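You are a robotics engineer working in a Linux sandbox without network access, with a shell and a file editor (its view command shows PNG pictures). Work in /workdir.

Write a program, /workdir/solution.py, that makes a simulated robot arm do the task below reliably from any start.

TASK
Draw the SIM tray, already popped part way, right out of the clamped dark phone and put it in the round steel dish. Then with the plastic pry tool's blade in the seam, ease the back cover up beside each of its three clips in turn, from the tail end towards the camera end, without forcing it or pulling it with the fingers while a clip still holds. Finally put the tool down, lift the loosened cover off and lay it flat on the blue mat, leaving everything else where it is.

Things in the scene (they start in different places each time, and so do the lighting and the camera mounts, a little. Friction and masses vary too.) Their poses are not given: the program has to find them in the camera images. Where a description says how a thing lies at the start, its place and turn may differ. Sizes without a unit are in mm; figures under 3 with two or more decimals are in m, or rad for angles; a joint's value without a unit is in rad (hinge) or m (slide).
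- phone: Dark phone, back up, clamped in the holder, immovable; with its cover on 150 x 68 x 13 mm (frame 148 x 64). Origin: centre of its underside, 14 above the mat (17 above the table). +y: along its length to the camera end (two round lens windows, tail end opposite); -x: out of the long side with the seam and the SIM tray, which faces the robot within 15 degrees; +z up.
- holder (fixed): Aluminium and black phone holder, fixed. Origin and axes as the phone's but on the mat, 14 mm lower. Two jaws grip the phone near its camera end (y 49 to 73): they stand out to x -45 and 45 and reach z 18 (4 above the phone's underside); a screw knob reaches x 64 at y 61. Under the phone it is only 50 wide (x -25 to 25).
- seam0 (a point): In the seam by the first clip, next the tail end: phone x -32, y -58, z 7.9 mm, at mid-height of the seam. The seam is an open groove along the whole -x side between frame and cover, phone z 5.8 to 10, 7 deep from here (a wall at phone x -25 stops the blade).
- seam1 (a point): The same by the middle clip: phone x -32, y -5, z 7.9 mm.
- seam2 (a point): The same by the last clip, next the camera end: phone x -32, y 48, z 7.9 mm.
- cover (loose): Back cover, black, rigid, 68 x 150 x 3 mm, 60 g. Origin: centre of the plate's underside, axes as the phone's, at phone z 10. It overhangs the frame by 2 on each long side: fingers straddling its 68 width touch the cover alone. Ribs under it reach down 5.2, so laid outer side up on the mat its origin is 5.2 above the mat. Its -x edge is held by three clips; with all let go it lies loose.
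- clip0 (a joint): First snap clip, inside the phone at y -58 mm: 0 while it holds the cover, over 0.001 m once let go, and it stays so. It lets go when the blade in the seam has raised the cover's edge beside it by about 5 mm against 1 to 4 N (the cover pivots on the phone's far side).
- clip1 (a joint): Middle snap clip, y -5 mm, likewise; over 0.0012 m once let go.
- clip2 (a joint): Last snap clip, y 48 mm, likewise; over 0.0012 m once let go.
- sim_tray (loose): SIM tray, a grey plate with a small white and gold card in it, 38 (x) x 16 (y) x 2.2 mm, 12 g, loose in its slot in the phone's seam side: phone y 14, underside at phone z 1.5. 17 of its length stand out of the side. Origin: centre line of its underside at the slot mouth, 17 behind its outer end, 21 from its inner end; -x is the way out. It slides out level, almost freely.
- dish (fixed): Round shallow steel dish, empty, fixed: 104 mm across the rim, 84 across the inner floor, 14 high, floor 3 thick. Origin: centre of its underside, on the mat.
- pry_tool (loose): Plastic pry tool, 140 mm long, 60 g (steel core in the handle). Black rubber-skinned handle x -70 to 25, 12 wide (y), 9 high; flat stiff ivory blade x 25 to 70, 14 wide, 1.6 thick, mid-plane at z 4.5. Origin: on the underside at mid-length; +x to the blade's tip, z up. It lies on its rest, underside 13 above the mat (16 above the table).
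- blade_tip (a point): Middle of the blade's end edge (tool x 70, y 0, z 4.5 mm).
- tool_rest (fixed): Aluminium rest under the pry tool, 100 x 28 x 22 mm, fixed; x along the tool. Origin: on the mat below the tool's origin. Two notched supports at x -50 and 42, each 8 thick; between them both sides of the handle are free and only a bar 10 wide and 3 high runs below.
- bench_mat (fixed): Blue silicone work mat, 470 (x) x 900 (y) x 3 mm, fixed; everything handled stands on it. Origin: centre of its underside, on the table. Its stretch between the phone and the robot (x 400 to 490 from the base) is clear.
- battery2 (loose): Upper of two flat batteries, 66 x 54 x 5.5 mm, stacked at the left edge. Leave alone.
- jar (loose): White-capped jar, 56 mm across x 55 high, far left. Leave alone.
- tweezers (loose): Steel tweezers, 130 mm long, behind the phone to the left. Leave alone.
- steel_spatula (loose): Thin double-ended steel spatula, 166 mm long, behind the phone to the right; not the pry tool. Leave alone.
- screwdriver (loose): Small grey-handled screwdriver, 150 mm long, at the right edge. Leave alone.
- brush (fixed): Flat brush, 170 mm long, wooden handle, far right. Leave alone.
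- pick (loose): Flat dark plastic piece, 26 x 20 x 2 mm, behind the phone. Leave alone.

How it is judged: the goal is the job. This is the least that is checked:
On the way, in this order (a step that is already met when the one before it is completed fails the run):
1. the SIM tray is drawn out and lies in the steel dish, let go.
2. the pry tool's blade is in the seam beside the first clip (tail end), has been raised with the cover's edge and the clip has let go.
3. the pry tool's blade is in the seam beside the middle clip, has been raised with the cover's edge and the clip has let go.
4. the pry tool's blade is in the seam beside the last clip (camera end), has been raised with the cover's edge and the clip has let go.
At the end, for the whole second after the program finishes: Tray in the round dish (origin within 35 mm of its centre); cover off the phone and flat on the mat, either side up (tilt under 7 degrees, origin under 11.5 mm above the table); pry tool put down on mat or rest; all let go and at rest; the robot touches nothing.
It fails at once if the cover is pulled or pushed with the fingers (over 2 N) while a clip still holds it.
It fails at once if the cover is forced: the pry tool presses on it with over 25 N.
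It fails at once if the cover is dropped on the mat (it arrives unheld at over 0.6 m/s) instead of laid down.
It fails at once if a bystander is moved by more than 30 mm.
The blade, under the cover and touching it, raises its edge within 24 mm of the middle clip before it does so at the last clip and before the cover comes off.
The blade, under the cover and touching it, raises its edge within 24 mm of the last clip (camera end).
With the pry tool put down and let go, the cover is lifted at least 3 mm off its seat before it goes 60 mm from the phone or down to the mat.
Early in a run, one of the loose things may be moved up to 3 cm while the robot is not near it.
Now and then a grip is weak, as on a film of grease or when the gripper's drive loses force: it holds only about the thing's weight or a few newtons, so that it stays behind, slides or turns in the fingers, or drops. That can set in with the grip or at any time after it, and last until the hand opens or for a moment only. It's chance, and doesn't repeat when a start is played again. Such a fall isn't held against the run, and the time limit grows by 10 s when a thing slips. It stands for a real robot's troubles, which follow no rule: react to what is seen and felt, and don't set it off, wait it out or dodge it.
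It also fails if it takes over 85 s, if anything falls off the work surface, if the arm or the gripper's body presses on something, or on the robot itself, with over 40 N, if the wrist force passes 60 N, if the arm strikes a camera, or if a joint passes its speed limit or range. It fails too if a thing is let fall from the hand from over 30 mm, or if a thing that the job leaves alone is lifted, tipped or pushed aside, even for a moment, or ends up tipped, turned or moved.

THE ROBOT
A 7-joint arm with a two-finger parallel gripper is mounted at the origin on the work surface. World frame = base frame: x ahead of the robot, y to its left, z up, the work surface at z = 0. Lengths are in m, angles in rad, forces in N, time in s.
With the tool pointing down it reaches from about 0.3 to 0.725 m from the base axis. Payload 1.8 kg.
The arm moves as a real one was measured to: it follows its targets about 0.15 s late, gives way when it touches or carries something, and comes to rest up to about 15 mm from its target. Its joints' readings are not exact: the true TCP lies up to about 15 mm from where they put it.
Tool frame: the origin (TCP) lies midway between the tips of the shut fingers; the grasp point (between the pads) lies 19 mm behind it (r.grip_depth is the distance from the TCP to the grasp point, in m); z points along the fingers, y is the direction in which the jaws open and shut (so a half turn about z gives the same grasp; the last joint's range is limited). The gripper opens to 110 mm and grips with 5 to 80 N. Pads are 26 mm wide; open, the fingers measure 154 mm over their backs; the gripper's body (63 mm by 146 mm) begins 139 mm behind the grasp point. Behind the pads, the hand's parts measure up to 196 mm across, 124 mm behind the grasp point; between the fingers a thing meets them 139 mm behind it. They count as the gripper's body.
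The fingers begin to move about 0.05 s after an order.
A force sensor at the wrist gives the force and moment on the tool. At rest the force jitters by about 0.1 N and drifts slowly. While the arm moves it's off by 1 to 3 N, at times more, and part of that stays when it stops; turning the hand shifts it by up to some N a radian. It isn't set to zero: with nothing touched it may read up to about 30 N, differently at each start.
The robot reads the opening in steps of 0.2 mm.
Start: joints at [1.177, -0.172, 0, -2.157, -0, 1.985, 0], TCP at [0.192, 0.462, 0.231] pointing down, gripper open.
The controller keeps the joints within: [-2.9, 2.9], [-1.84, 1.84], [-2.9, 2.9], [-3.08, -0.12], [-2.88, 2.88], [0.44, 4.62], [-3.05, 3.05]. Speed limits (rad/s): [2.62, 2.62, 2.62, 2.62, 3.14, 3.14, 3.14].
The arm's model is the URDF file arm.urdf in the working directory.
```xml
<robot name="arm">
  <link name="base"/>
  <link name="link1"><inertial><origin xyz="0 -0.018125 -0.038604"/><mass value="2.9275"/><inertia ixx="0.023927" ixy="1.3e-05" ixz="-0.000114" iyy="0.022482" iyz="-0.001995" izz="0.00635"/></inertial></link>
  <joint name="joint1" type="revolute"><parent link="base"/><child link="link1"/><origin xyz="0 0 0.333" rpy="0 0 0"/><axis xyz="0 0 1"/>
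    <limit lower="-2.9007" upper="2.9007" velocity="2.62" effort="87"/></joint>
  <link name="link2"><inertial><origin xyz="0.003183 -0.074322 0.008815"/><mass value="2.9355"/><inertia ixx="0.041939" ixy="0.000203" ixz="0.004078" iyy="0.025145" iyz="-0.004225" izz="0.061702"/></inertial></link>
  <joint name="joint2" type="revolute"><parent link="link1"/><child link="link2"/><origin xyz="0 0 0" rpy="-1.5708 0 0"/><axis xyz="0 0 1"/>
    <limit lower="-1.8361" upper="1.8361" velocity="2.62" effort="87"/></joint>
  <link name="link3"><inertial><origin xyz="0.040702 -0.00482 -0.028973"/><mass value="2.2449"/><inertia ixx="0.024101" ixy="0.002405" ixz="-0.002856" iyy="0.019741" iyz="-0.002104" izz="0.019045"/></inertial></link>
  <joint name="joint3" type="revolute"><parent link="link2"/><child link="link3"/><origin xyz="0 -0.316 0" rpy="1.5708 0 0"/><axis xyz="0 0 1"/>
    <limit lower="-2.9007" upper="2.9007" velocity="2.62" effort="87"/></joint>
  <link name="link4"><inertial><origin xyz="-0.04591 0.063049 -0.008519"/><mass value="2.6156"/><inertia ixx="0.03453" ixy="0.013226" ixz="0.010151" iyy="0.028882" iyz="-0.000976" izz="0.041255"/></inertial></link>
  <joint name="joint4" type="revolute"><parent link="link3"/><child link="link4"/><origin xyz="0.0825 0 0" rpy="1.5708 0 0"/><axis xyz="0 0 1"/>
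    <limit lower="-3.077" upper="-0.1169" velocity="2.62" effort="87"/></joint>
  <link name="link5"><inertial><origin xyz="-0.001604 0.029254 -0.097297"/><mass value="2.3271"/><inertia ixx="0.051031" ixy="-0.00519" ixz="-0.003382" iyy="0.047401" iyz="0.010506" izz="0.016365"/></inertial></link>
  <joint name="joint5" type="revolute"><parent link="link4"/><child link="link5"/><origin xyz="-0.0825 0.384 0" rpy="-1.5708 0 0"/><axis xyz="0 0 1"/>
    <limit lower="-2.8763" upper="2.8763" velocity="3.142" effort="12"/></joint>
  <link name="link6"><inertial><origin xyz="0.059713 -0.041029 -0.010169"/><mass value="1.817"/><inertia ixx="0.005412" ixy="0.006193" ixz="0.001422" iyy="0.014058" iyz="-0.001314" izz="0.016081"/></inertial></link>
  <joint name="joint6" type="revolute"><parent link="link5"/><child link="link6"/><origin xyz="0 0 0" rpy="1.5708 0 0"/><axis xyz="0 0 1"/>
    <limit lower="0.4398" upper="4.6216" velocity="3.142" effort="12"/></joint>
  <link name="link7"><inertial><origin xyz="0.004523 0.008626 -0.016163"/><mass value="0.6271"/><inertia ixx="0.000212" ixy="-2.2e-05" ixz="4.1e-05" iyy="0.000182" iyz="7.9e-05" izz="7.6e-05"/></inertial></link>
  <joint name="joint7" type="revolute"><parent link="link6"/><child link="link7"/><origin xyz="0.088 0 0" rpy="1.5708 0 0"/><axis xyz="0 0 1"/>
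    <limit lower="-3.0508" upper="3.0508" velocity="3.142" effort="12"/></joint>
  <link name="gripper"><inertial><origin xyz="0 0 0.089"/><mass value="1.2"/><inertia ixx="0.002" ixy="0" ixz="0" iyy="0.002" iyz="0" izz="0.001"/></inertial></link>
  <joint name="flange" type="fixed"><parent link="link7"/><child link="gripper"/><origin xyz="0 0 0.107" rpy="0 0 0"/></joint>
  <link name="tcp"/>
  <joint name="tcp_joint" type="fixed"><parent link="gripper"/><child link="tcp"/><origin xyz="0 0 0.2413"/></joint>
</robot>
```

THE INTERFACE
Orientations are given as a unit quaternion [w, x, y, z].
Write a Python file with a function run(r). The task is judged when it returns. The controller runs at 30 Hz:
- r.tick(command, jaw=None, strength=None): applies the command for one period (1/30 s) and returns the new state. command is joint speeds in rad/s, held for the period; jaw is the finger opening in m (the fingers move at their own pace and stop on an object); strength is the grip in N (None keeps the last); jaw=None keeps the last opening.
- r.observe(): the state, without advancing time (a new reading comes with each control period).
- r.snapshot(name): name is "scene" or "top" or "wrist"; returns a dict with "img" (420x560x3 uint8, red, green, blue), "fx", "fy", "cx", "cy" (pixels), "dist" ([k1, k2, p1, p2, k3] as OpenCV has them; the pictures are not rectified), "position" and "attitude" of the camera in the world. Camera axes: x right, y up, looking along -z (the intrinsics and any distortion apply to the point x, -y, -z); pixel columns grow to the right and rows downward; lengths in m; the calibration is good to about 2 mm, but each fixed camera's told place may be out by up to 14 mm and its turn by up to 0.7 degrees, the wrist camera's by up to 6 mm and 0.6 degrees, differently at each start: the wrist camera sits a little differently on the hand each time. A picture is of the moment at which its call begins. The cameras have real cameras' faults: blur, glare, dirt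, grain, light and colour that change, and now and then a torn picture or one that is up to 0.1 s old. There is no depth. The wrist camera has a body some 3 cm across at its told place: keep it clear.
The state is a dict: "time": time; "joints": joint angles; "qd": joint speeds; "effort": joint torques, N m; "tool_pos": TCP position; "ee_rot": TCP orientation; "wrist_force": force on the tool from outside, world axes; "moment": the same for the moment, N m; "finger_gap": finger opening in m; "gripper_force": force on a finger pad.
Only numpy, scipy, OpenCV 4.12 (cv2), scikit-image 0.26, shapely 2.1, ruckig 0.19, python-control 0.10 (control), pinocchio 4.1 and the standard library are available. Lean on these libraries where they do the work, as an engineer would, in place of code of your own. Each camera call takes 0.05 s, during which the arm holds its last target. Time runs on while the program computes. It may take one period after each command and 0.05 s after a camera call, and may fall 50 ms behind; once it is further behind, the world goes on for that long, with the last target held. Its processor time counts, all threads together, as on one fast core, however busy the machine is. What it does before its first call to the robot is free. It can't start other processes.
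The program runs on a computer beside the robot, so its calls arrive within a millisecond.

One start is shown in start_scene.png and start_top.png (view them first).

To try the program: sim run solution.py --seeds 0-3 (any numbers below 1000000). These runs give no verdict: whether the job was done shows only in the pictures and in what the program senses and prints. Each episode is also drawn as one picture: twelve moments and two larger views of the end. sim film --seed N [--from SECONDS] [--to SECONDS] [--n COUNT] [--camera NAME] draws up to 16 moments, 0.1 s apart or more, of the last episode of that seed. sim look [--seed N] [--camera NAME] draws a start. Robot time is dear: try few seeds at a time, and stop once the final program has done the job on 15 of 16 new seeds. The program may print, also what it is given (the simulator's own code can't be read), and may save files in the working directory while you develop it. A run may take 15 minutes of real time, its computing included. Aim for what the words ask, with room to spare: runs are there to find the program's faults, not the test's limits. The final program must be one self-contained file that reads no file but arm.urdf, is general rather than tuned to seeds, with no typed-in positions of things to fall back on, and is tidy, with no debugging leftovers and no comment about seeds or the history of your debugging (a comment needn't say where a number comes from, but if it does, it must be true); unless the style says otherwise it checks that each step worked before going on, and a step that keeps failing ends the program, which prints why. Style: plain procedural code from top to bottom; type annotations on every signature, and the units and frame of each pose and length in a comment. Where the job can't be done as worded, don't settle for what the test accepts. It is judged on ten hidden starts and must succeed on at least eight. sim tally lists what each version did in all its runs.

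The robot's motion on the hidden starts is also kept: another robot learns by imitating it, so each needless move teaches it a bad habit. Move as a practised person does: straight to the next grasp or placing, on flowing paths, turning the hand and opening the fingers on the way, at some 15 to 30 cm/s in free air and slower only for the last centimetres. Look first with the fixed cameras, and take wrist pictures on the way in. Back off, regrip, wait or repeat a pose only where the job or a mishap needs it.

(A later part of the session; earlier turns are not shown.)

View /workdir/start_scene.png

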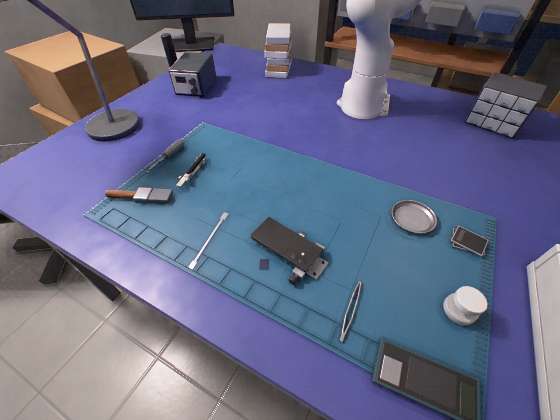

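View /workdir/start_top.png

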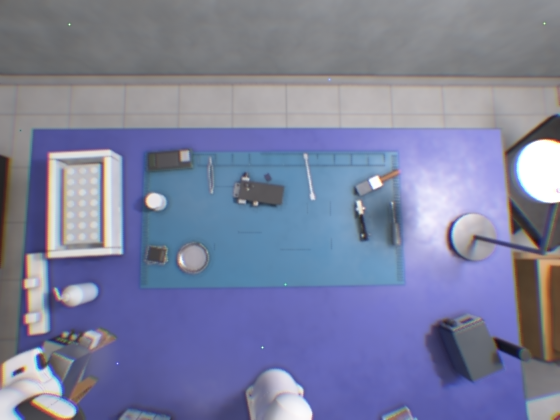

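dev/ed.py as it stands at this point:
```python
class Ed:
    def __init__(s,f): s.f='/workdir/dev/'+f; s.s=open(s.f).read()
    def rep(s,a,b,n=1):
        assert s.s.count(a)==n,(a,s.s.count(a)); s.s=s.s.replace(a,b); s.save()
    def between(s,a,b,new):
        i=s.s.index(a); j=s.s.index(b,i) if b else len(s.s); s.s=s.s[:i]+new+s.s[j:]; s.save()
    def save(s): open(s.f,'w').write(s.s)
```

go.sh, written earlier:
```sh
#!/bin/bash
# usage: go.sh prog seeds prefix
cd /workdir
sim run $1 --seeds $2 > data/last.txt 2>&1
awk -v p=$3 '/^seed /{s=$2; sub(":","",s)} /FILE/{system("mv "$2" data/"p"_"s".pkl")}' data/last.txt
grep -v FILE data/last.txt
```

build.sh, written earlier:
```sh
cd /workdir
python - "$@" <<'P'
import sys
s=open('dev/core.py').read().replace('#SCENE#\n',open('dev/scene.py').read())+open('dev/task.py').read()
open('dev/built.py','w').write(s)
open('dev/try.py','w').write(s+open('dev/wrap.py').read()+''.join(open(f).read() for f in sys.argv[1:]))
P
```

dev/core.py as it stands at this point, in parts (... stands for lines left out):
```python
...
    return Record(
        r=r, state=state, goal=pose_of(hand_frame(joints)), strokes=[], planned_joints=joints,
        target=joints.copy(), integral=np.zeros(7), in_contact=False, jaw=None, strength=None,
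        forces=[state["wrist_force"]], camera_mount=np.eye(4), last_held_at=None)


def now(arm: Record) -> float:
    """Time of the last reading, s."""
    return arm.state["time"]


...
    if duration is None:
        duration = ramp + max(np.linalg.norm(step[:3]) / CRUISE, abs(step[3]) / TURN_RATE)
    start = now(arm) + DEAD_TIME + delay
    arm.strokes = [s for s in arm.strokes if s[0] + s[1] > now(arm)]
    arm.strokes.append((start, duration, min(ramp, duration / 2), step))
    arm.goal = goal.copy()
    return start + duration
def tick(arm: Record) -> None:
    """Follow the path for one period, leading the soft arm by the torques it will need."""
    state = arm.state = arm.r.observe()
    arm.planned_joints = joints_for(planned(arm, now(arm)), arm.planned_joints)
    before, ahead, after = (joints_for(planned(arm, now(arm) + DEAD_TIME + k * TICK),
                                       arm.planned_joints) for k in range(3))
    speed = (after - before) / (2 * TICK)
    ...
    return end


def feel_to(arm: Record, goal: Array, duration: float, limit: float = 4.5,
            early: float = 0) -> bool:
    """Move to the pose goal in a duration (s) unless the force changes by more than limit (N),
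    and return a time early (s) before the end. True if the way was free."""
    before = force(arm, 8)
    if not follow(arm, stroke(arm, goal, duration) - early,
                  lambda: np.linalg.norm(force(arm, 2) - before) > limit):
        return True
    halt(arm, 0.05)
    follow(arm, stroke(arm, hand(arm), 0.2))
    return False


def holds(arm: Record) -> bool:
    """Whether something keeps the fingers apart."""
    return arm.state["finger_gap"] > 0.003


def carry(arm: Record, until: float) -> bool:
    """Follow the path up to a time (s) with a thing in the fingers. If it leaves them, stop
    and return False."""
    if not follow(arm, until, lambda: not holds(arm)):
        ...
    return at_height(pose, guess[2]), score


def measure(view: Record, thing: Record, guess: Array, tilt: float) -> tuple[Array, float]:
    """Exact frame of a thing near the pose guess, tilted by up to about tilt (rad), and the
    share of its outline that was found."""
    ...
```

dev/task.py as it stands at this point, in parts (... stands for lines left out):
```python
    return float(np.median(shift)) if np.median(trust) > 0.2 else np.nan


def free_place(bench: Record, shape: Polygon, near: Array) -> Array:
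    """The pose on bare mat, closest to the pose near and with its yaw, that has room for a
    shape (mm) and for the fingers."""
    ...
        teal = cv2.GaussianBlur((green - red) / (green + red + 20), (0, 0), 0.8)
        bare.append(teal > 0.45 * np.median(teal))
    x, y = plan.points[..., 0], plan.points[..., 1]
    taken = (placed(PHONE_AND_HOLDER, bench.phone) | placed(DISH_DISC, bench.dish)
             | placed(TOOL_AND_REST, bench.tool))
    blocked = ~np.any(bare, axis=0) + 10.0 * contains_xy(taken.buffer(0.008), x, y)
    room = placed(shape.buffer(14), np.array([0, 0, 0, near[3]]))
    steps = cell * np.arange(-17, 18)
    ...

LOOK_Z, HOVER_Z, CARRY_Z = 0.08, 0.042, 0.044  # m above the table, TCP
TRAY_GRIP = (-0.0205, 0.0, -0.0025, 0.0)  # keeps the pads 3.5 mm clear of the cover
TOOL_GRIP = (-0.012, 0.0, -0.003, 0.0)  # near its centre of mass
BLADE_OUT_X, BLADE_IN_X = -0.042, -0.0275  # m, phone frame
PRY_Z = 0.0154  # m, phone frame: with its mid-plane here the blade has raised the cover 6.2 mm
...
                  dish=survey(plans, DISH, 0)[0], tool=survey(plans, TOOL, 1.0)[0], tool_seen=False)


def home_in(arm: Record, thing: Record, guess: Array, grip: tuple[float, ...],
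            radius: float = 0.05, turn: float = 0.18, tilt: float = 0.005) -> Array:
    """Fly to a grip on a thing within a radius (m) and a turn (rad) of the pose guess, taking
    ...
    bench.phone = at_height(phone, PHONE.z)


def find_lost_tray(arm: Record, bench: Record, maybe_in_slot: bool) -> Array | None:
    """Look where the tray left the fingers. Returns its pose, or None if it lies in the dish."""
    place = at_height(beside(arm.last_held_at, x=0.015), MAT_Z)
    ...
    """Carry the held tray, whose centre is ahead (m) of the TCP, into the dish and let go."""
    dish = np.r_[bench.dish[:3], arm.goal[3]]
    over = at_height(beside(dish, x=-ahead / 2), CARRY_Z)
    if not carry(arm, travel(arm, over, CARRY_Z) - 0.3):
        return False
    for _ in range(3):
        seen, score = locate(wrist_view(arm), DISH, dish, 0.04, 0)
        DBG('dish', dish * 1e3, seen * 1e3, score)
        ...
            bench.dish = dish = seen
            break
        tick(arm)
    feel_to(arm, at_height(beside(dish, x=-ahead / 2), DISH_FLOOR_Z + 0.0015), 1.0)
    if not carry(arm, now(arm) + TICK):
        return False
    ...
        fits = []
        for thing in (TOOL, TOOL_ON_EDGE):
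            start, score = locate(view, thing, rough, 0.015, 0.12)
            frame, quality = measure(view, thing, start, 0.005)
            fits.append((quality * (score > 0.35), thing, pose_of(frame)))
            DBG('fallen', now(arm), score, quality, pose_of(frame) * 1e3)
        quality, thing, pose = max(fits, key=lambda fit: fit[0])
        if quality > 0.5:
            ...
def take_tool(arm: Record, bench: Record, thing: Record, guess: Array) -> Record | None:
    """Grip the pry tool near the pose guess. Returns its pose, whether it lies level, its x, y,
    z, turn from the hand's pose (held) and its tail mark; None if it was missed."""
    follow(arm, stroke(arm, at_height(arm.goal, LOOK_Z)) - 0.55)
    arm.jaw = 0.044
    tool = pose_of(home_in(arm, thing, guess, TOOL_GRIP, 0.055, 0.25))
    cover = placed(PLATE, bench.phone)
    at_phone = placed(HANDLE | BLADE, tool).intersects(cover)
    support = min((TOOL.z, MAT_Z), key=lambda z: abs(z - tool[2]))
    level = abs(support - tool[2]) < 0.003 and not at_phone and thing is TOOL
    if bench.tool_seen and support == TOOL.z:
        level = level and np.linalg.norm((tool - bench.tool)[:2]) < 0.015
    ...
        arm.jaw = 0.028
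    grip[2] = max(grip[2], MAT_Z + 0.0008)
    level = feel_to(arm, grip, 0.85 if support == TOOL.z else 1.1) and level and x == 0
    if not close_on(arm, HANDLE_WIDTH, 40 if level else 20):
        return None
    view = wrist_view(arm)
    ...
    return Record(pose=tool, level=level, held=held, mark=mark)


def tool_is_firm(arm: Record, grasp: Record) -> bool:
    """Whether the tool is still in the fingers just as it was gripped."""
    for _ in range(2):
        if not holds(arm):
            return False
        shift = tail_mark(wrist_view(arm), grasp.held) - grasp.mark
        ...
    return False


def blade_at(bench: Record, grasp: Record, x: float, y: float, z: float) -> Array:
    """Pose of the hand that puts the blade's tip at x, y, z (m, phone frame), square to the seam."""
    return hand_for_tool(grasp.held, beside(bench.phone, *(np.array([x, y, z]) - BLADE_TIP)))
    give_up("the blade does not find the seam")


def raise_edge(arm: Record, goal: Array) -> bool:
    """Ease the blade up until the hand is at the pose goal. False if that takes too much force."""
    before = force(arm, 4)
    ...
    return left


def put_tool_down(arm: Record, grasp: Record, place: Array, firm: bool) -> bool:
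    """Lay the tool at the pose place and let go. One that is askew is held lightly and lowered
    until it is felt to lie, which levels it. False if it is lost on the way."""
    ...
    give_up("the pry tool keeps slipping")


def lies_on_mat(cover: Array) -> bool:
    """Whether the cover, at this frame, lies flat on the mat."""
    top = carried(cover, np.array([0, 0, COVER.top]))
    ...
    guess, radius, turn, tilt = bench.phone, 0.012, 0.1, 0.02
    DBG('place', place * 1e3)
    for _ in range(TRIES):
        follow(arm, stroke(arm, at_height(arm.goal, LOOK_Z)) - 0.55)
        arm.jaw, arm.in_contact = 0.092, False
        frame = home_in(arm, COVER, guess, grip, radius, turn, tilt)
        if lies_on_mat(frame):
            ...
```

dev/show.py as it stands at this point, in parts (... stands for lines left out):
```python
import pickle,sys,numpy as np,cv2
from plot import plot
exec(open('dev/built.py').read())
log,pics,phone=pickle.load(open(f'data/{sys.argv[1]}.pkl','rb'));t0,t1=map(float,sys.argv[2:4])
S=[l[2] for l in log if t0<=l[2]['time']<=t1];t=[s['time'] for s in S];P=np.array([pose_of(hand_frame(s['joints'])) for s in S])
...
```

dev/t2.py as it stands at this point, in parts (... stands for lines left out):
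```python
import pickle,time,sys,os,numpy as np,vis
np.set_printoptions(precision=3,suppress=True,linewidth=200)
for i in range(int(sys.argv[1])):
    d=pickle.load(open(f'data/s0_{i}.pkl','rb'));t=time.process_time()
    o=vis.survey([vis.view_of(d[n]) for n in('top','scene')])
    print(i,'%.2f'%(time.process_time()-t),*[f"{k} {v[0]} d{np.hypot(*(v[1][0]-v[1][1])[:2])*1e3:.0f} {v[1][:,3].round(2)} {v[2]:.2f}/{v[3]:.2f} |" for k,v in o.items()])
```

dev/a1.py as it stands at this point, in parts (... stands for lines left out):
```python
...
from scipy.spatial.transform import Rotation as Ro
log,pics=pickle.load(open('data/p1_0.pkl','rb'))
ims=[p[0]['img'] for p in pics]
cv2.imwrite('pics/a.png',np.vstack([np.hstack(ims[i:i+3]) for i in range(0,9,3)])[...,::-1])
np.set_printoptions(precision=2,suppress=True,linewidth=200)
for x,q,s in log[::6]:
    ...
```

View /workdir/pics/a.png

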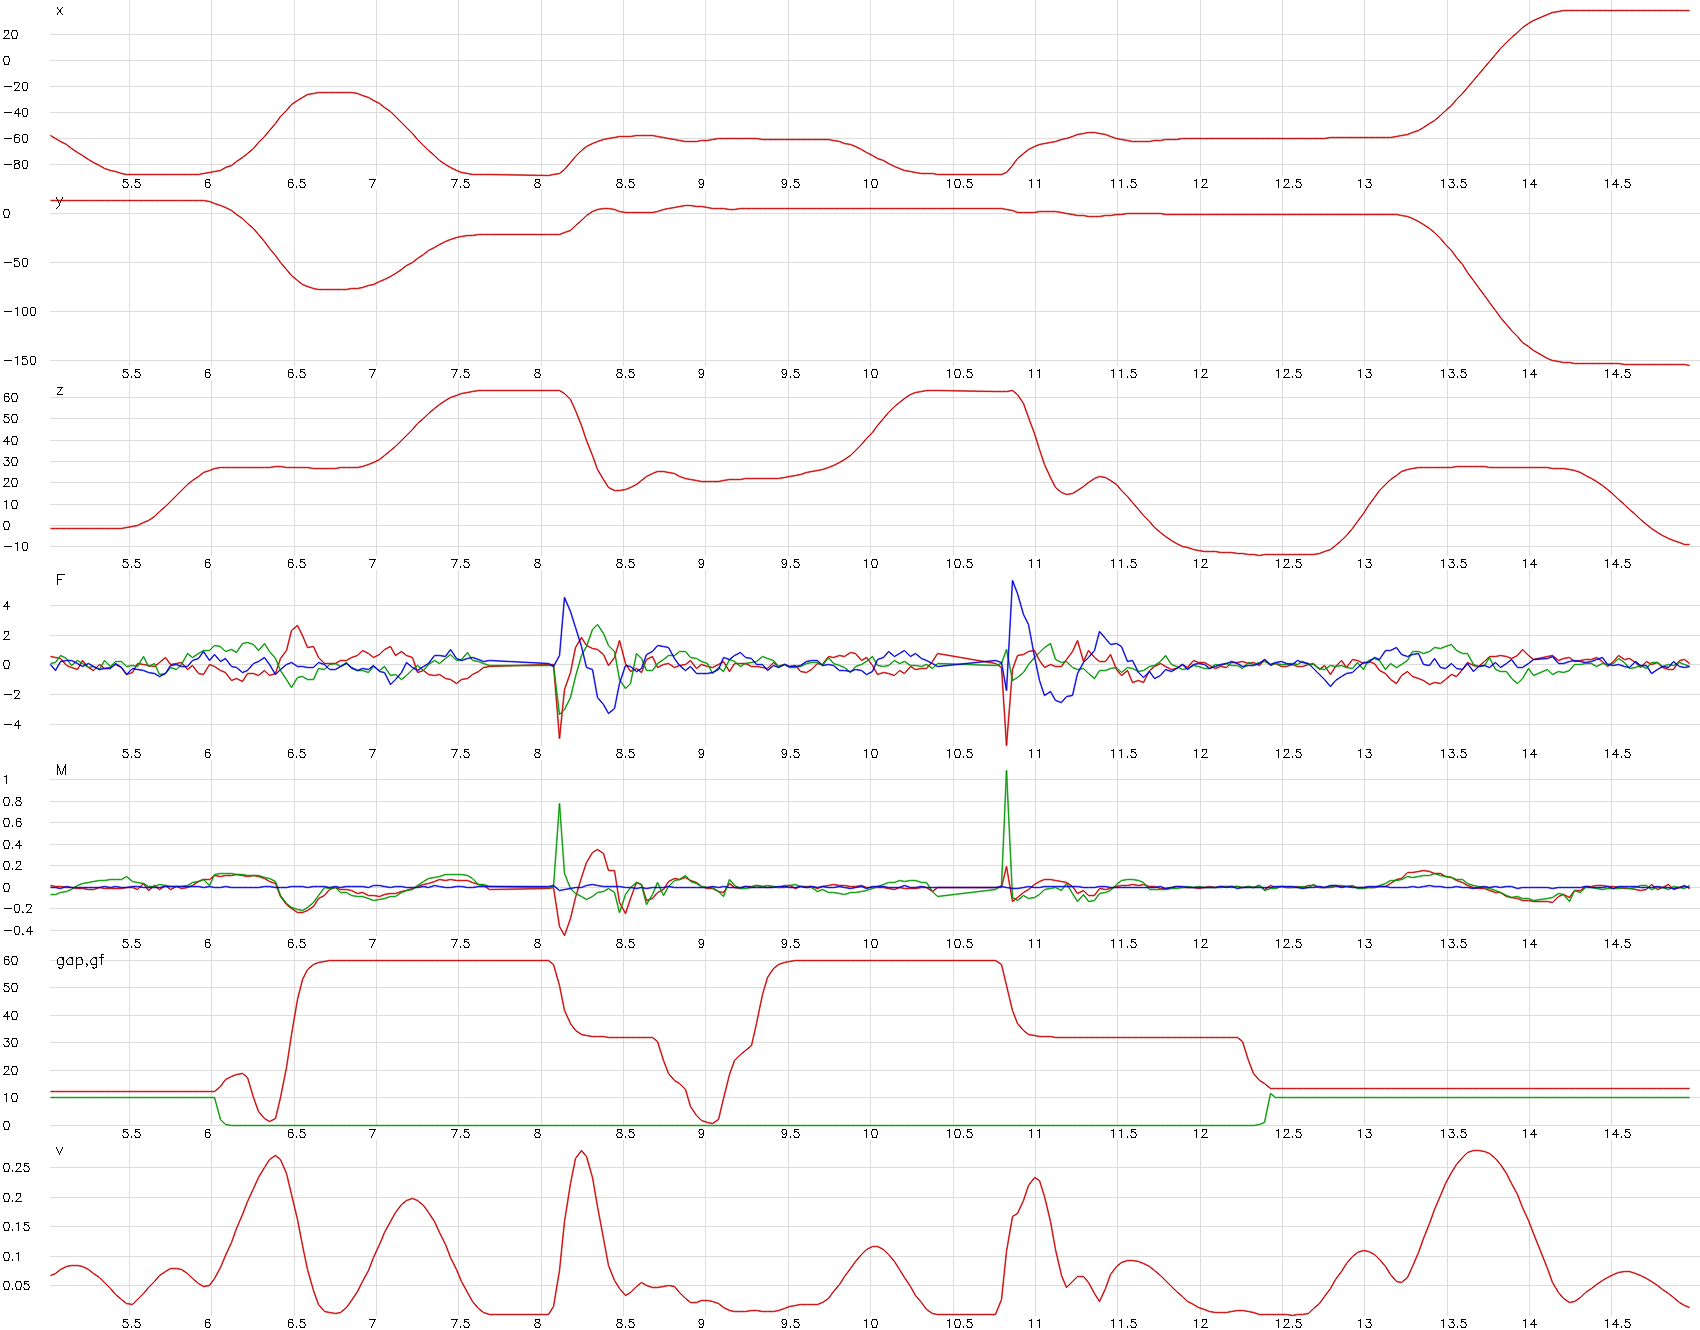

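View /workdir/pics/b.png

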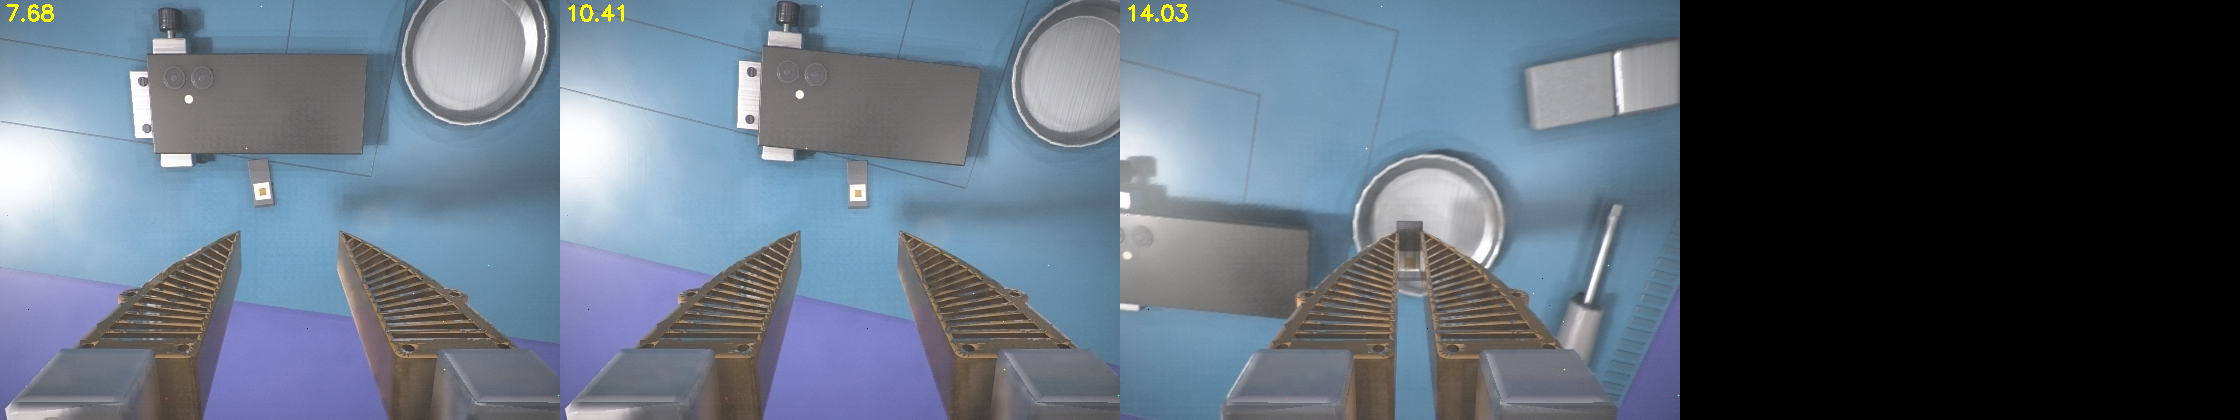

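```bash
cd /workdir/dev; python - <<'E'
from ed import Ed
c=Ed('core.py')
c.rep('''    """Time of the last reading, s."""
    return arm.state["time"]''','''    """The robot's time, s."""
    return arm.r.observe()["time"]''')
c.rep('''    arm.planned_joints = joints_for(planned(arm, now(arm)), arm.planned_joints)
    before, ahead, after = (joints_for(planned(arm, now(arm) + DEAD_TIME + k * TICK),''','''    arm.planned_joints = joints_for(planned(arm, state["time"]), arm.planned_joints)
    before, ahead, after = (joints_for(planned(arm, state["time"] + DEAD_TIME + k * TICK),''')
c.rep("    arm.strokes = [s for s in arm.strokes if s[0] + s[1] > now(arm)]\n","    arm.strokes = [old for old in arm.strokes if old[0] + old[1] > now(arm)]\n")
c.between("def feel_to","def holds",'''def feel_to(arm: Record, goal: Array, duration: float, limit: float = 4.5,
            early: float = 0) -> bool:
    """Move to the pose goal in a duration (s), returning a time early (s) before the end, unless
    the force changes by more than limit (N). True if the way was free. The sensor also feels
    the arm's own motion, so a stop far from the goal is confirmed by a second try from rest."""
    for _ in range(2):
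        before = force(arm, 8)
        if not follow(arm, stroke(arm, goal, duration) - early,
                      lambda: np.linalg.norm(force(arm, 2) - before) > limit):
            return True
        DBG('blocked', now(arm), (goal - hand(arm)) * 1e3, force(arm, 2) - before)
        halt(arm, 0.05)
        follow(arm, stroke(arm, hand(arm), 0.2))
        if np.linalg.norm((goal - arm.goal)[:3]) < 0.015:
            break
        follow(arm, stroke(arm, arm.goal + 0.05 * (arm.goal - goal), 0.3) + 0.15)
    return False


''')
c.rep('''    """Whether something keeps the fingers apart."""
    return arm.state["finger_gap"] > 0.003''','''    """Whether the thing last closed on still keeps the fingers apart. The pads are soft."""
    return arm.state["finger_gap"] > max(arm.held_width - 0.012, 0.003)''')
c.rep("last_held_at=None","held_width=0.0,\n        last_held_at=None")
c.rep('''    for _ in range(2):
        arm.jaw, arm.strength''','''    arm.held_width, arm.last_held_at = width, hand(arm)
    for _ in range(2):
        arm.jaw, arm.strength''')
c.rep("            tick(arm)\n            return\n","            return\n")
c.between("def measure(",None,'''def measure(view: Record, thing: Record, guess: Array) -> tuple[Array, float]:
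    """Exact pose of a level thing near the pose guess, and the share of its outline found."""
    slack = [0.004, 0.004, 0.006, 0.005, 0.005, 0.06]
    fits = [fit_outline(view, thing.outline, frame_of(beside(guess, turn=turn)), slack)
            for turn in (-0.025, 0.025)]
    frame, quality = max(fits, key=lambda fit: fit[1])
    return pose_of(frame), quality
''')
t=Ed('task.py')
t.rep('''def free_place(''','''def fixtures(bench: Record) -> Polygon:
    """What the phone, the dish and the tool's resting place cover of the mat (m, world)."""
    return (placed(PHONE_AND_HOLDER, bench.phone) | placed(DISH_DISC, bench.dish)
            | placed(TOOL_AND_REST, bench.tool))


def free_place(''')
t.rep('''    taken = (placed(PHONE_AND_HOLDER, bench.phone) | placed(DISH_DISC, bench.dish)
             | placed(TOOL_AND_REST, bench.tool))
''','');t.rep("taken.buffer","fixtures(bench).buffer")
t.rep("TOOL_GRIP = (-0.012, 0.0, -0.003, 0.0)  # near its centre of mass","TOOL_GRIP = (0.002, 0.0, -0.001, 0.0)  # close to the blade, for a short lever")
t.rep("TRIES = 4","SAG_PER_PIXEL = 0.0009  # m that the blade's tip sinks as the tool's tail moves by one pixel\nTRIES = 4")
t.between("def home_in","def find_lost_tray",'''def home_in(arm: Record, thing: Record, guess: Array, grip: tuple[float, ...], opening: float,
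            radius: float, turn: float) -> Array:
    """Fly to a grip on a thing within a radius (m) and a turn (rad) of the pose guess, setting
    the fingers to an opening (m) and taking pictures on the way down until two agree. Returns
    the thing's pose, with the hand coming down just above it."""
    if arm.goal[2] < LOOK_Z:
        follow(arm, stroke(arm, at_height(arm.goal, LOOK_Z)) - 0.55)
    end = stroke(arm, at_height(beside(guess, *grip), LOOK_Z))
    follow(arm, now(arm) + 0.25)
    arm.jaw = opening
    follow(arm, end - 0.3)
    previous = None
    for _ in range(7):
        view = wrist_view(arm)
        start = locate(view, thing, guess, radius, turn)[0] if previous is None else previous
        pose, quality = measure(view, thing, start)
        DBG(thing.name, now(arm), 'off', (start - guess) * 1e3, 'found', pose * 1e3, round(quality, 2))
        if previous is not None and quality > 0.55:
            change = seen_from(previous, pose)
            if np.linalg.norm(change[:3]) < 0.004 and abs(change[3]) < 0.06:
                return pose
        previous = pose if quality > 0.4 else None
        above = at_height(beside(pose, *grip), arm.goal[2])
        step = above - arm.goal
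        aligned = stroke(arm, above, 0.4 + 4 * np.linalg.norm(step[:3]) + abs(step[3]) / TURN_RATE)
        if previous is not None:
            stroke(arm, at_height(above, HOVER_Z), aligned - now(arm) + 0.35)
        follow(arm, aligned - 0.06)
    give_up(f"the wrist camera does not show the {thing.name}")


def find_phone(arm: Record, bench: Record) -> None:
    """Go to just above the SIM tray, measuring the phone, and correct the other poses by it."""
    grip = tuple(np.r_[TRAY_SEAT, 0] + TRAY_GRIP)
    phone = home_in(arm, PHONE, bench.phone, grip, 0.034, 0.055, 0.2)
    for view, seen in zip(bench.views, bench.phone_by_view):
        view.frame[:2, 3] += (phone - seen)[:2]
    for pose in (bench.dish, bench.tool):
        pose[:2] += (phone - bench.phone)[:2]
    bench.phone = at_height(phone, PHONE.z)


''')
t.rep('''    if not carry(arm, travel(arm, over, CARRY_Z) - 0.3):
        return False
    for _ in range(3):''','''    if not (carry(arm, travel(arm, over, CARRY_Z) - 0.3)
            and carry(arm, stroke(arm, at_height(over, 0.031), 0.7) - 0.5)):
        return False
    for _ in range(3):''')
t.rep("DISH_FLOOR_Z + 0.0015), 1.0)","DISH_FLOOR_Z + 0.0015), 0.85)")
t.rep('''            frame, quality = measure(view, thing, start, 0.005)
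            fits.append((quality * (score > 0.35), thing, pose_of(frame)))
            DBG('fallen', now(arm), score, quality, pose_of(frame) * 1e3)''','''            pose, quality = measure(view, thing, start)
            fits.append((quality * (score > 0.35), thing, pose))
            DBG('fallen', now(arm), score, quality, pose * 1e3)''')
t.rep('''    follow(arm, stroke(arm, at_height(arm.goal, LOOK_Z)) - 0.55)
    arm.jaw = 0.044
    tool = pose_of(home_in(arm, thing, guess, TOOL_GRIP, 0.055, 0.25))''','''    tool = home_in(arm, thing, guess, TOOL_GRIP, 0.044, 0.06, 0.25)''')
t.rep("abs(support - tool[2]) < 0.003","abs(support - tool[2]) < 0.004")
t.rep("40 if level else 20","60 if level else 20")
t.between("def tool_is_firm","def blade_at",'''def blade_sag(arm: Record, grasp: Record) -> float:
    """How far (m) the blade's tip has sunk since the tool was gripped, going by where its tail
    is seen. Infinite if the tool is gone or has moved too far to be used."""
    for _ in range(2):
        if not holds(arm):
            break
        sag = (grasp.mark - tail_mark(wrist_view(arm), grasp.held)) * SAG_PER_PIXEL
        DBG('sag', now(arm), sag * 1e3)
        if -0.0012 < sag < 0.0022:
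            return sag
        follow(arm, now(arm) + 2 * TICK)
    return np.inf


def tool_is_firm(arm: Record, grasp: Record) -> bool:
    """Whether the tool is still in the fingers just as it was gripped."""
    return blade_sag(arm, grasp) < 0.0012


''')
t.between("def raise_edge","def put_tool_down",'''def raise_edge(arm: Record, grasp: Record, goal: Array) -> bool:
    """Ease the hand up to the pose goal, and further by as much as the tool gives in the
    fingers, so that the cover's edge surely rises. False if the tool slips."""
    before = force(arm, 4)
    feel_to(arm, goal, 0.9, 9)
    for _ in range(5):
        sag = blade_sag(arm, grasp)
        if sag == np.inf:
            return False
        short = goal[2] + sag - hand(arm)[2]
        if short < 0.0008:
            return True
        if np.linalg.norm(force(arm) - before) > 9:
            break
        DBG('short', short * 1e3)
        follow(arm, stroke(arm, beside(arm.goal, z=min(short, 0.002)), 0.35))
    give_up("a clip does not let go under a gentle force")


def pry_clips(arm: Record, bench: Record, grasp: Record, clips: list[float]) -> list[float]:
    """Raise the cover beside each of the clips (y in m, phone frame) in turn, sliding the blade
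    along the seam between them. Stops if the tool slips; returns the clips that are left."""
    outside = blade_at(bench, grasp, BLADE_OUT_X, clips[0], SEAM_Z)
    end = travel(arm, at_height(outside, CARRY_Z), CARRY_Z)
    if not (carry(arm, now(arm) + 0.5) and tool_is_firm(arm, grasp) and carry(arm, end - 0.3)
            and feel_to(arm, outside, 0.8, early=0.12) and tool_is_firm(arm, grasp)):
        halt(arm, 0.3)
        return clips

    left = list(clips)
    offset = enter_seam(arm, bench, grasp, left[0])
    while offset is not None:
        in_seam = blade_at(bench, grasp, BLADE_IN_X, left[0], SEAM_Z + offset)
        if not raise_edge(arm, grasp, beside(in_seam, z=PRY_Z - SEAM_Z)):
            break
        left.pop(0)
        feel_to(arm, in_seam, 0.5, early=0.07)
        if not left or not feel_to(
                arm, blade_at(bench, grasp, BLADE_IN_X, left[0], SEAM_Z + offset), 0.85, 6):
            break
    follow(arm, stroke(arm, beside(arm.goal, x=-0.022), 0.6) - 0.25)
    return left


''')
t.between("def lies_on_mat","def run(",'''def find_fallen_cover(arm: Record, turn: float) -> Array:
    """Look where the cover left the fingers, which held it at a turn (rad). It may lie level or
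    lean on the phone. Returns its pose."""
    guess = at_height(beside(arm.last_held_at, turn=-turn), PHONE.z / 2)
    let_go(arm, 0.084)
    follow(arm, stroke(arm, at_height(arm.goal, LOOK_Z)) - 0.35)
    arm.jaw = 0.11
    for _ in range(3):
        follow(arm, stroke(arm, at_height(beside(guess, turn=turn), LOOK_Z)))
        view = wrist_view(arm)
        rough = locate(view, COVER, guess, 0.05, 0.4)[0]
        fits = []
        for lean, z in ((0, 0.009), (0, -0.01), (-0.35, 0), (0.35, 0)):  # rad, m
            for x in (-0.016, -0.008, 0, 0.008, 0.016):  # m
                start = nudged(frame_of(beside(rough, x=x, z=z)), np.array([0, 0, 0, 0, lean, 0]))
                fits.append(fit_outline(view, COVER.outline, start,
                                        [0.005, 0.005, 0.006, 0.05, 0.08, 0.08], (10, 4, 2)))
        frame, quality = max(fits, key=lambda fit: fit[1])
        guess = np.r_[carried(frame, np.array([0, 0, COVER.top]))[:2], guess[2], pose_of(frame)[3]]
        DBG('fallen cover', now(arm), rough * 1e3, pose_of(frame) * 1e3, frame[2, :2] * 1e3, quality)
        if quality > 0.65:
            return guess
    give_up("the cover fell and is not to be seen")


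def move_cover(arm: Record, bench: Record) -> None:
    """Lift the loose cover off the phone and lay it on the mat."""
    turn = np.pi / 2 * (1 if arm.goal[3] > bench.phone[3] else -1)
    grip = (0.0, 0.0, 0.0065, turn)  # the fingertips reach 3.5 mm below the plate
    place = free_place(bench, PLATE | box(-45, -15, 45, 15), bench.phone)
    place[2] = MAT_Z + 0.0052 - 0.01  # its ribs on the mat
    DBG('place', place * 1e3)
    cover = home_in(arm, COVER, bench.phone, grip, 0.092, 0.012, 0.1)
    for attempt in range(TRIES):
        on_phone = placed(PLATE, bench.phone).contains(Point(cover[:2]))
        goal = beside(at_height(cover, PHONE.z if on_phone else place[2]), *grip)
        if attempt > 0:
            arm.jaw = 0.092
            follow(arm, stroke(arm, at_height(goal, HOVER_Z + 0.01)) - 0.2)
        feel_to(arm, goal, 0.7 if attempt == 0 else 1.4)
        held = close_on(arm, COVER_WIDTH, 12)
        DBG('cover gap', arm.state['finger_gap'], (hand(arm) - arm.goal) * 1e3)
        arm.in_contact = False
        goal = beside(place, *grip)
        if held and carry(arm, travel(arm, at_height(goal, CARRY_Z), CARRY_Z) - 0.3):
            feel_to(arm, goal, 1.1)
            let_go(arm, 0.084)
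            follow(arm, stroke(arm, at_height(arm.goal, LOOK_Z - 0.015)))
            cover, quality = measure(wrist_view(arm), COVER, place)
            DBG('laid', cover * 1e3, quality)
            if quality > 0.6:
                return
        print("The cover is not where it was to be laid; looking for it.")
        cover = find_fallen_cover(arm, turn)
        if placed(PLATE.buffer(-2), cover).disjoint(fixtures(bench)):
            return
    give_up("the cover keeps slipping")


''')
E
cd ..; bash dev/build.sh; dev/go.sh dev/p0.py 12-43 s0 >/dev/null; cat > dev/t7.py <<'E'
import pickle,sys,time,numpy as np,cv2
exec(open('dev/built.py').read())
np.set_printoptions(precision=0,suppress=True,linewidth=200);ims=[]
_f=fit_outline
for i in range(12,44):
    d=pickle.load(open(f'data/s0_{i}.pkl','rb'))
    class R:
        def observe(s): return d['state']
        def snapshot(s,n): return d[n]
    arm=take_over(R());b=look_over_bench(arm);Q=[]
    def fit_outline(*a): o=_f(*a);Q.append(o[1]);return o
    try: calibrate_wrist_camera(arm)
    except RuntimeError: print('CAL FAIL')
    for v,s in zip(b.views,b.phone_by_view): v.frame[:2,3]+=(b.phone-s)[:2]
    pl=free_place(b, PLATE | box(-45, -15, 45, 15), b.phone)
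    print(i,b.phone*1e3,b.tool*1e3,b.dish*1e3,pl*1e3,round(max(Q),2),(arm.camera_mount[:3,3]*1e3-[82.6,-1.2,-222.2]).round(1).tolist())
    p=plan_view(b.views[0],np.array([.55,0,.015]),(.24,.46),.002,.18);im=p.img.astype('u1').copy()
    for sh,po in((PLATE,b.phone),(TOOL_AND_REST,b.tool),(DISH_DISC,b.dish),(PLATE,pl)):
        P=(np.array(placed(sh,po).exterior.coords)-p.points[0,0,:2])/.002;cv2.polylines(im,[P[:,::-1].round().astype('i4')],True,(255,0,0),1)
    im=im[::-1,::-1].copy();cv2.putText(im,str(i),(5,230),0,.6,(255,255,0),2);ims.append(im)
cv2.imwrite('pics/a.png',np.vstack([np.hstack(ims[i:i+4]) for i in range(0,32,4)])[...,::-1])
E
python dev/t7.py
```

View /workdir/pics/a.png

```text
12 [ 622.   56.   17. -140.] [ 521.  223.   16. -140.] [ 483. -311.    3.    0.] [ 488.   54.    3. -140.] 0.93 [-1.3, 0.3, 2.7]
13 [ 654.   30.   17. -140.] [ 515.  192.   16. -140.] [ 545. -196.    3.    0.] [ 488.   30.    3. -140.] 0.89 [0.2, -3.8, 1.6]
14 [664. -76.  17. 205.] [430. 326.  16. 420.] [ 437. -216.    3.    0.] [488. -72.   3. 205.] 0.93 [3.0, -1.6, -0.1]
15 [ 596.   18.   17. -280.] [478. 267.  16. 560.] [ 498. -162.    3.    0.] [ 488.   18.    3. -280.] 0.87 [0.0, 5.1, 2.8]
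16 [593.  91.  17.   0.] [ 456.  316.   16. -140.] [ 567. -151.    3.    0.] [488.  90.   3.   0.] 0.96 [3.9, 0.4, 2.3]
17 [649.  14.  17. -66.] [467. 241.  16. 560.] [ 449. -156.    3.    0.] [488.  12.   3. -66.] 0.91 [-3.2, 0.6, 2.9]
18 [ 648.  -60.   17. -201.] [ 537. -319.   16.    0.] [464. 233.   3.   0.] [ 488.  -60.    3. -201.] 0.91 [3.9, -1.0, 2.6]
19 [ 522.   49.   17. -140.] [ 416. -183.   16.  280.] [566. 216.   3.   0.] [ 422.   78.    3. -140.] 0.96 [1.6, 3.0, -1.4]
20 [518.  -2.  17.   0.] [ 534. -255.   16. -560.] [541. 198.   3.   0.] [422. -24.   3.   0.] 0.78 [0.5, -0.4, 1.5]
21 [ 668.  -58.   17. -196.] [ 466.  304.   16. -140.] [ 442. -322.    3.    0.] [ 488.  -60.    3. -196.] 0.87 [-1.8, -1.2, 0.5]
22 [ 618. -145.   17.   82.] [514. 348.  16. 280.] [ 526. -303.    3.    0.] [ 488. -144.    3.   82.] 0.8 [2.1, -1.7, -3.1]
23 [ 573.   41.   17. -140.] [ 416. -332.   16. -280.] [556. 267.   3.   0.] [ 470.   42.    3. -140.] 0.96 [2.4, -1.3, 3.8]
24 [505. -53.  17.   0.] [ 603. -196.   16. -280.] [475. 201.   3.   0.] [404. -72.   3.   0.] 0.93 [-4.9, 4.4, -2.3]
25 [ 499. -107.   17.  -52.] [527. 224.  16.   0.] [ 432. -302.    3.    0.] [ 398. -126.    3.  -52.] 0.89 [2.9, 3.5, -0.6]
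26 [ 539. -110.   17.  140.] [ 542.  226.   16. -280.] [ 442. -269.    3.    0.] [ 434. -108.    3.  140.] 1.0 [5.0, 1.4, 0.6]
27 [ 628. -135.   17.  -86.] [ 478. -257.   16.  216.] [565. 352.   3.   0.] [ 488. -132.    3.  -86.] 0.98 [-0.0, -4.5, -3.3]
28 [ 650.  -36.   17. -280.] [419. 328.  16. 140.] [ 522. -226.    3.    0.] [ 494.  -36.    3. -280.] 0.91 [-2.6, 1.9, -3.3]
29 [ 613.  -67.   17. -140.] [ 611. -265.   16.  480.] [593. 180.   3.   0.] [ 488.  -66.    3. -140.] 0.8 [3.2, -1.2, 1.5]
30 [684. -74.  17.   0.] [418. 309.  16. 280.] [ 571. -203.    3.    0.] [488. -72.   3.   0.] 0.67 [2.6, -1.0, 0.3]
31 [567.  65.  17.   0.] [ 475.  284.   16. -280.] [ 571. -312.    3.    0.] [470.  42.   3.   0.] 0.8 [-2.9, -5.1, -0.2]
32 [ 644.   68.   17. -140.] [ 471. -167.   16.  560.] [514. 235.   3.   0.] [ 488.   66.    3. -140.] 0.98 [-0.2, 1.0, 1.7]
33 [ 475.  -35.   17. -140.] [ 506. -306.   16.    0.] [418. 262.   3.   0.] [ 392.  108.    3. -140.] 0.83 [-5.6, -0.0, -2.0]
34 [674. -52.  17. 140.] [ 406.  188.   16. -420.] [ 536. -314.    3.    0.] [488. -54.   3. 140.] 0.98 [4.0, 1.5, -0.4]
35 [481. -67.  17. 229.] [ 544.  173.   16. -420.] [ 448. -282.    3.    0.] [ 392. -132.    3.  229.] 0.93 [4.0, -1.3, -4.7]
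36 [459.  15.  17.   0.] [ 552. -190.   16.  560.] [531. 327.   3.   0.] [ 434. -156.    3.    0.] 0.91 [-0.4, -2.6, -3.8]
37 [496. 103.  17. 140.] [532. 334.  16.   0.] [ 498. -187.    3.    0.] [404.  30.   3. 140.] 0.91 [1.3, 0.8, -4.7]
38 [604. -60.  17.   0.] [ 490. -364.   16. -280.] [581. 217.   3.   0.] [488. -60.   3.   0.] 0.91 [3.6, -1.4, 0.7]
39 [ 697.   47.   17. -140.] [ 539.  231.   16. -140.] [ 462. -206.    3.    0.] [ 488.   48.    3. -140.] 0.96 [-1.7, -3.2, -1.0]
40 [ 619.    3.   17. -280.] [ 511. -285.   16. -622.] [545. 289.   3.   0.] [ 488.    0.    3. -280.] 0.87 [1.5, 3.8, -5.4]
41 [565. -28.  17. 140.] [586. 226.  16.   0.] [ 472. -276.    3.    0.] [470. -72.   3. 140.] 0.87 [-2.5, -0.7, 3.7]
42 [652. -27.  17. 140.] [ 536. -306.   16.  496.] [570. 236.   3.   0.] [488. -30.   3. 140.] 0.98 [1.0, 1.7, -0.8]
43 [578. -64.  17. 140.] [ 508.  152.   16. -280.] [ 428. -240.    3.    0.] [476. -90.   3. 140.] 0.87 [-4.3, -0.4, 0.2]
```

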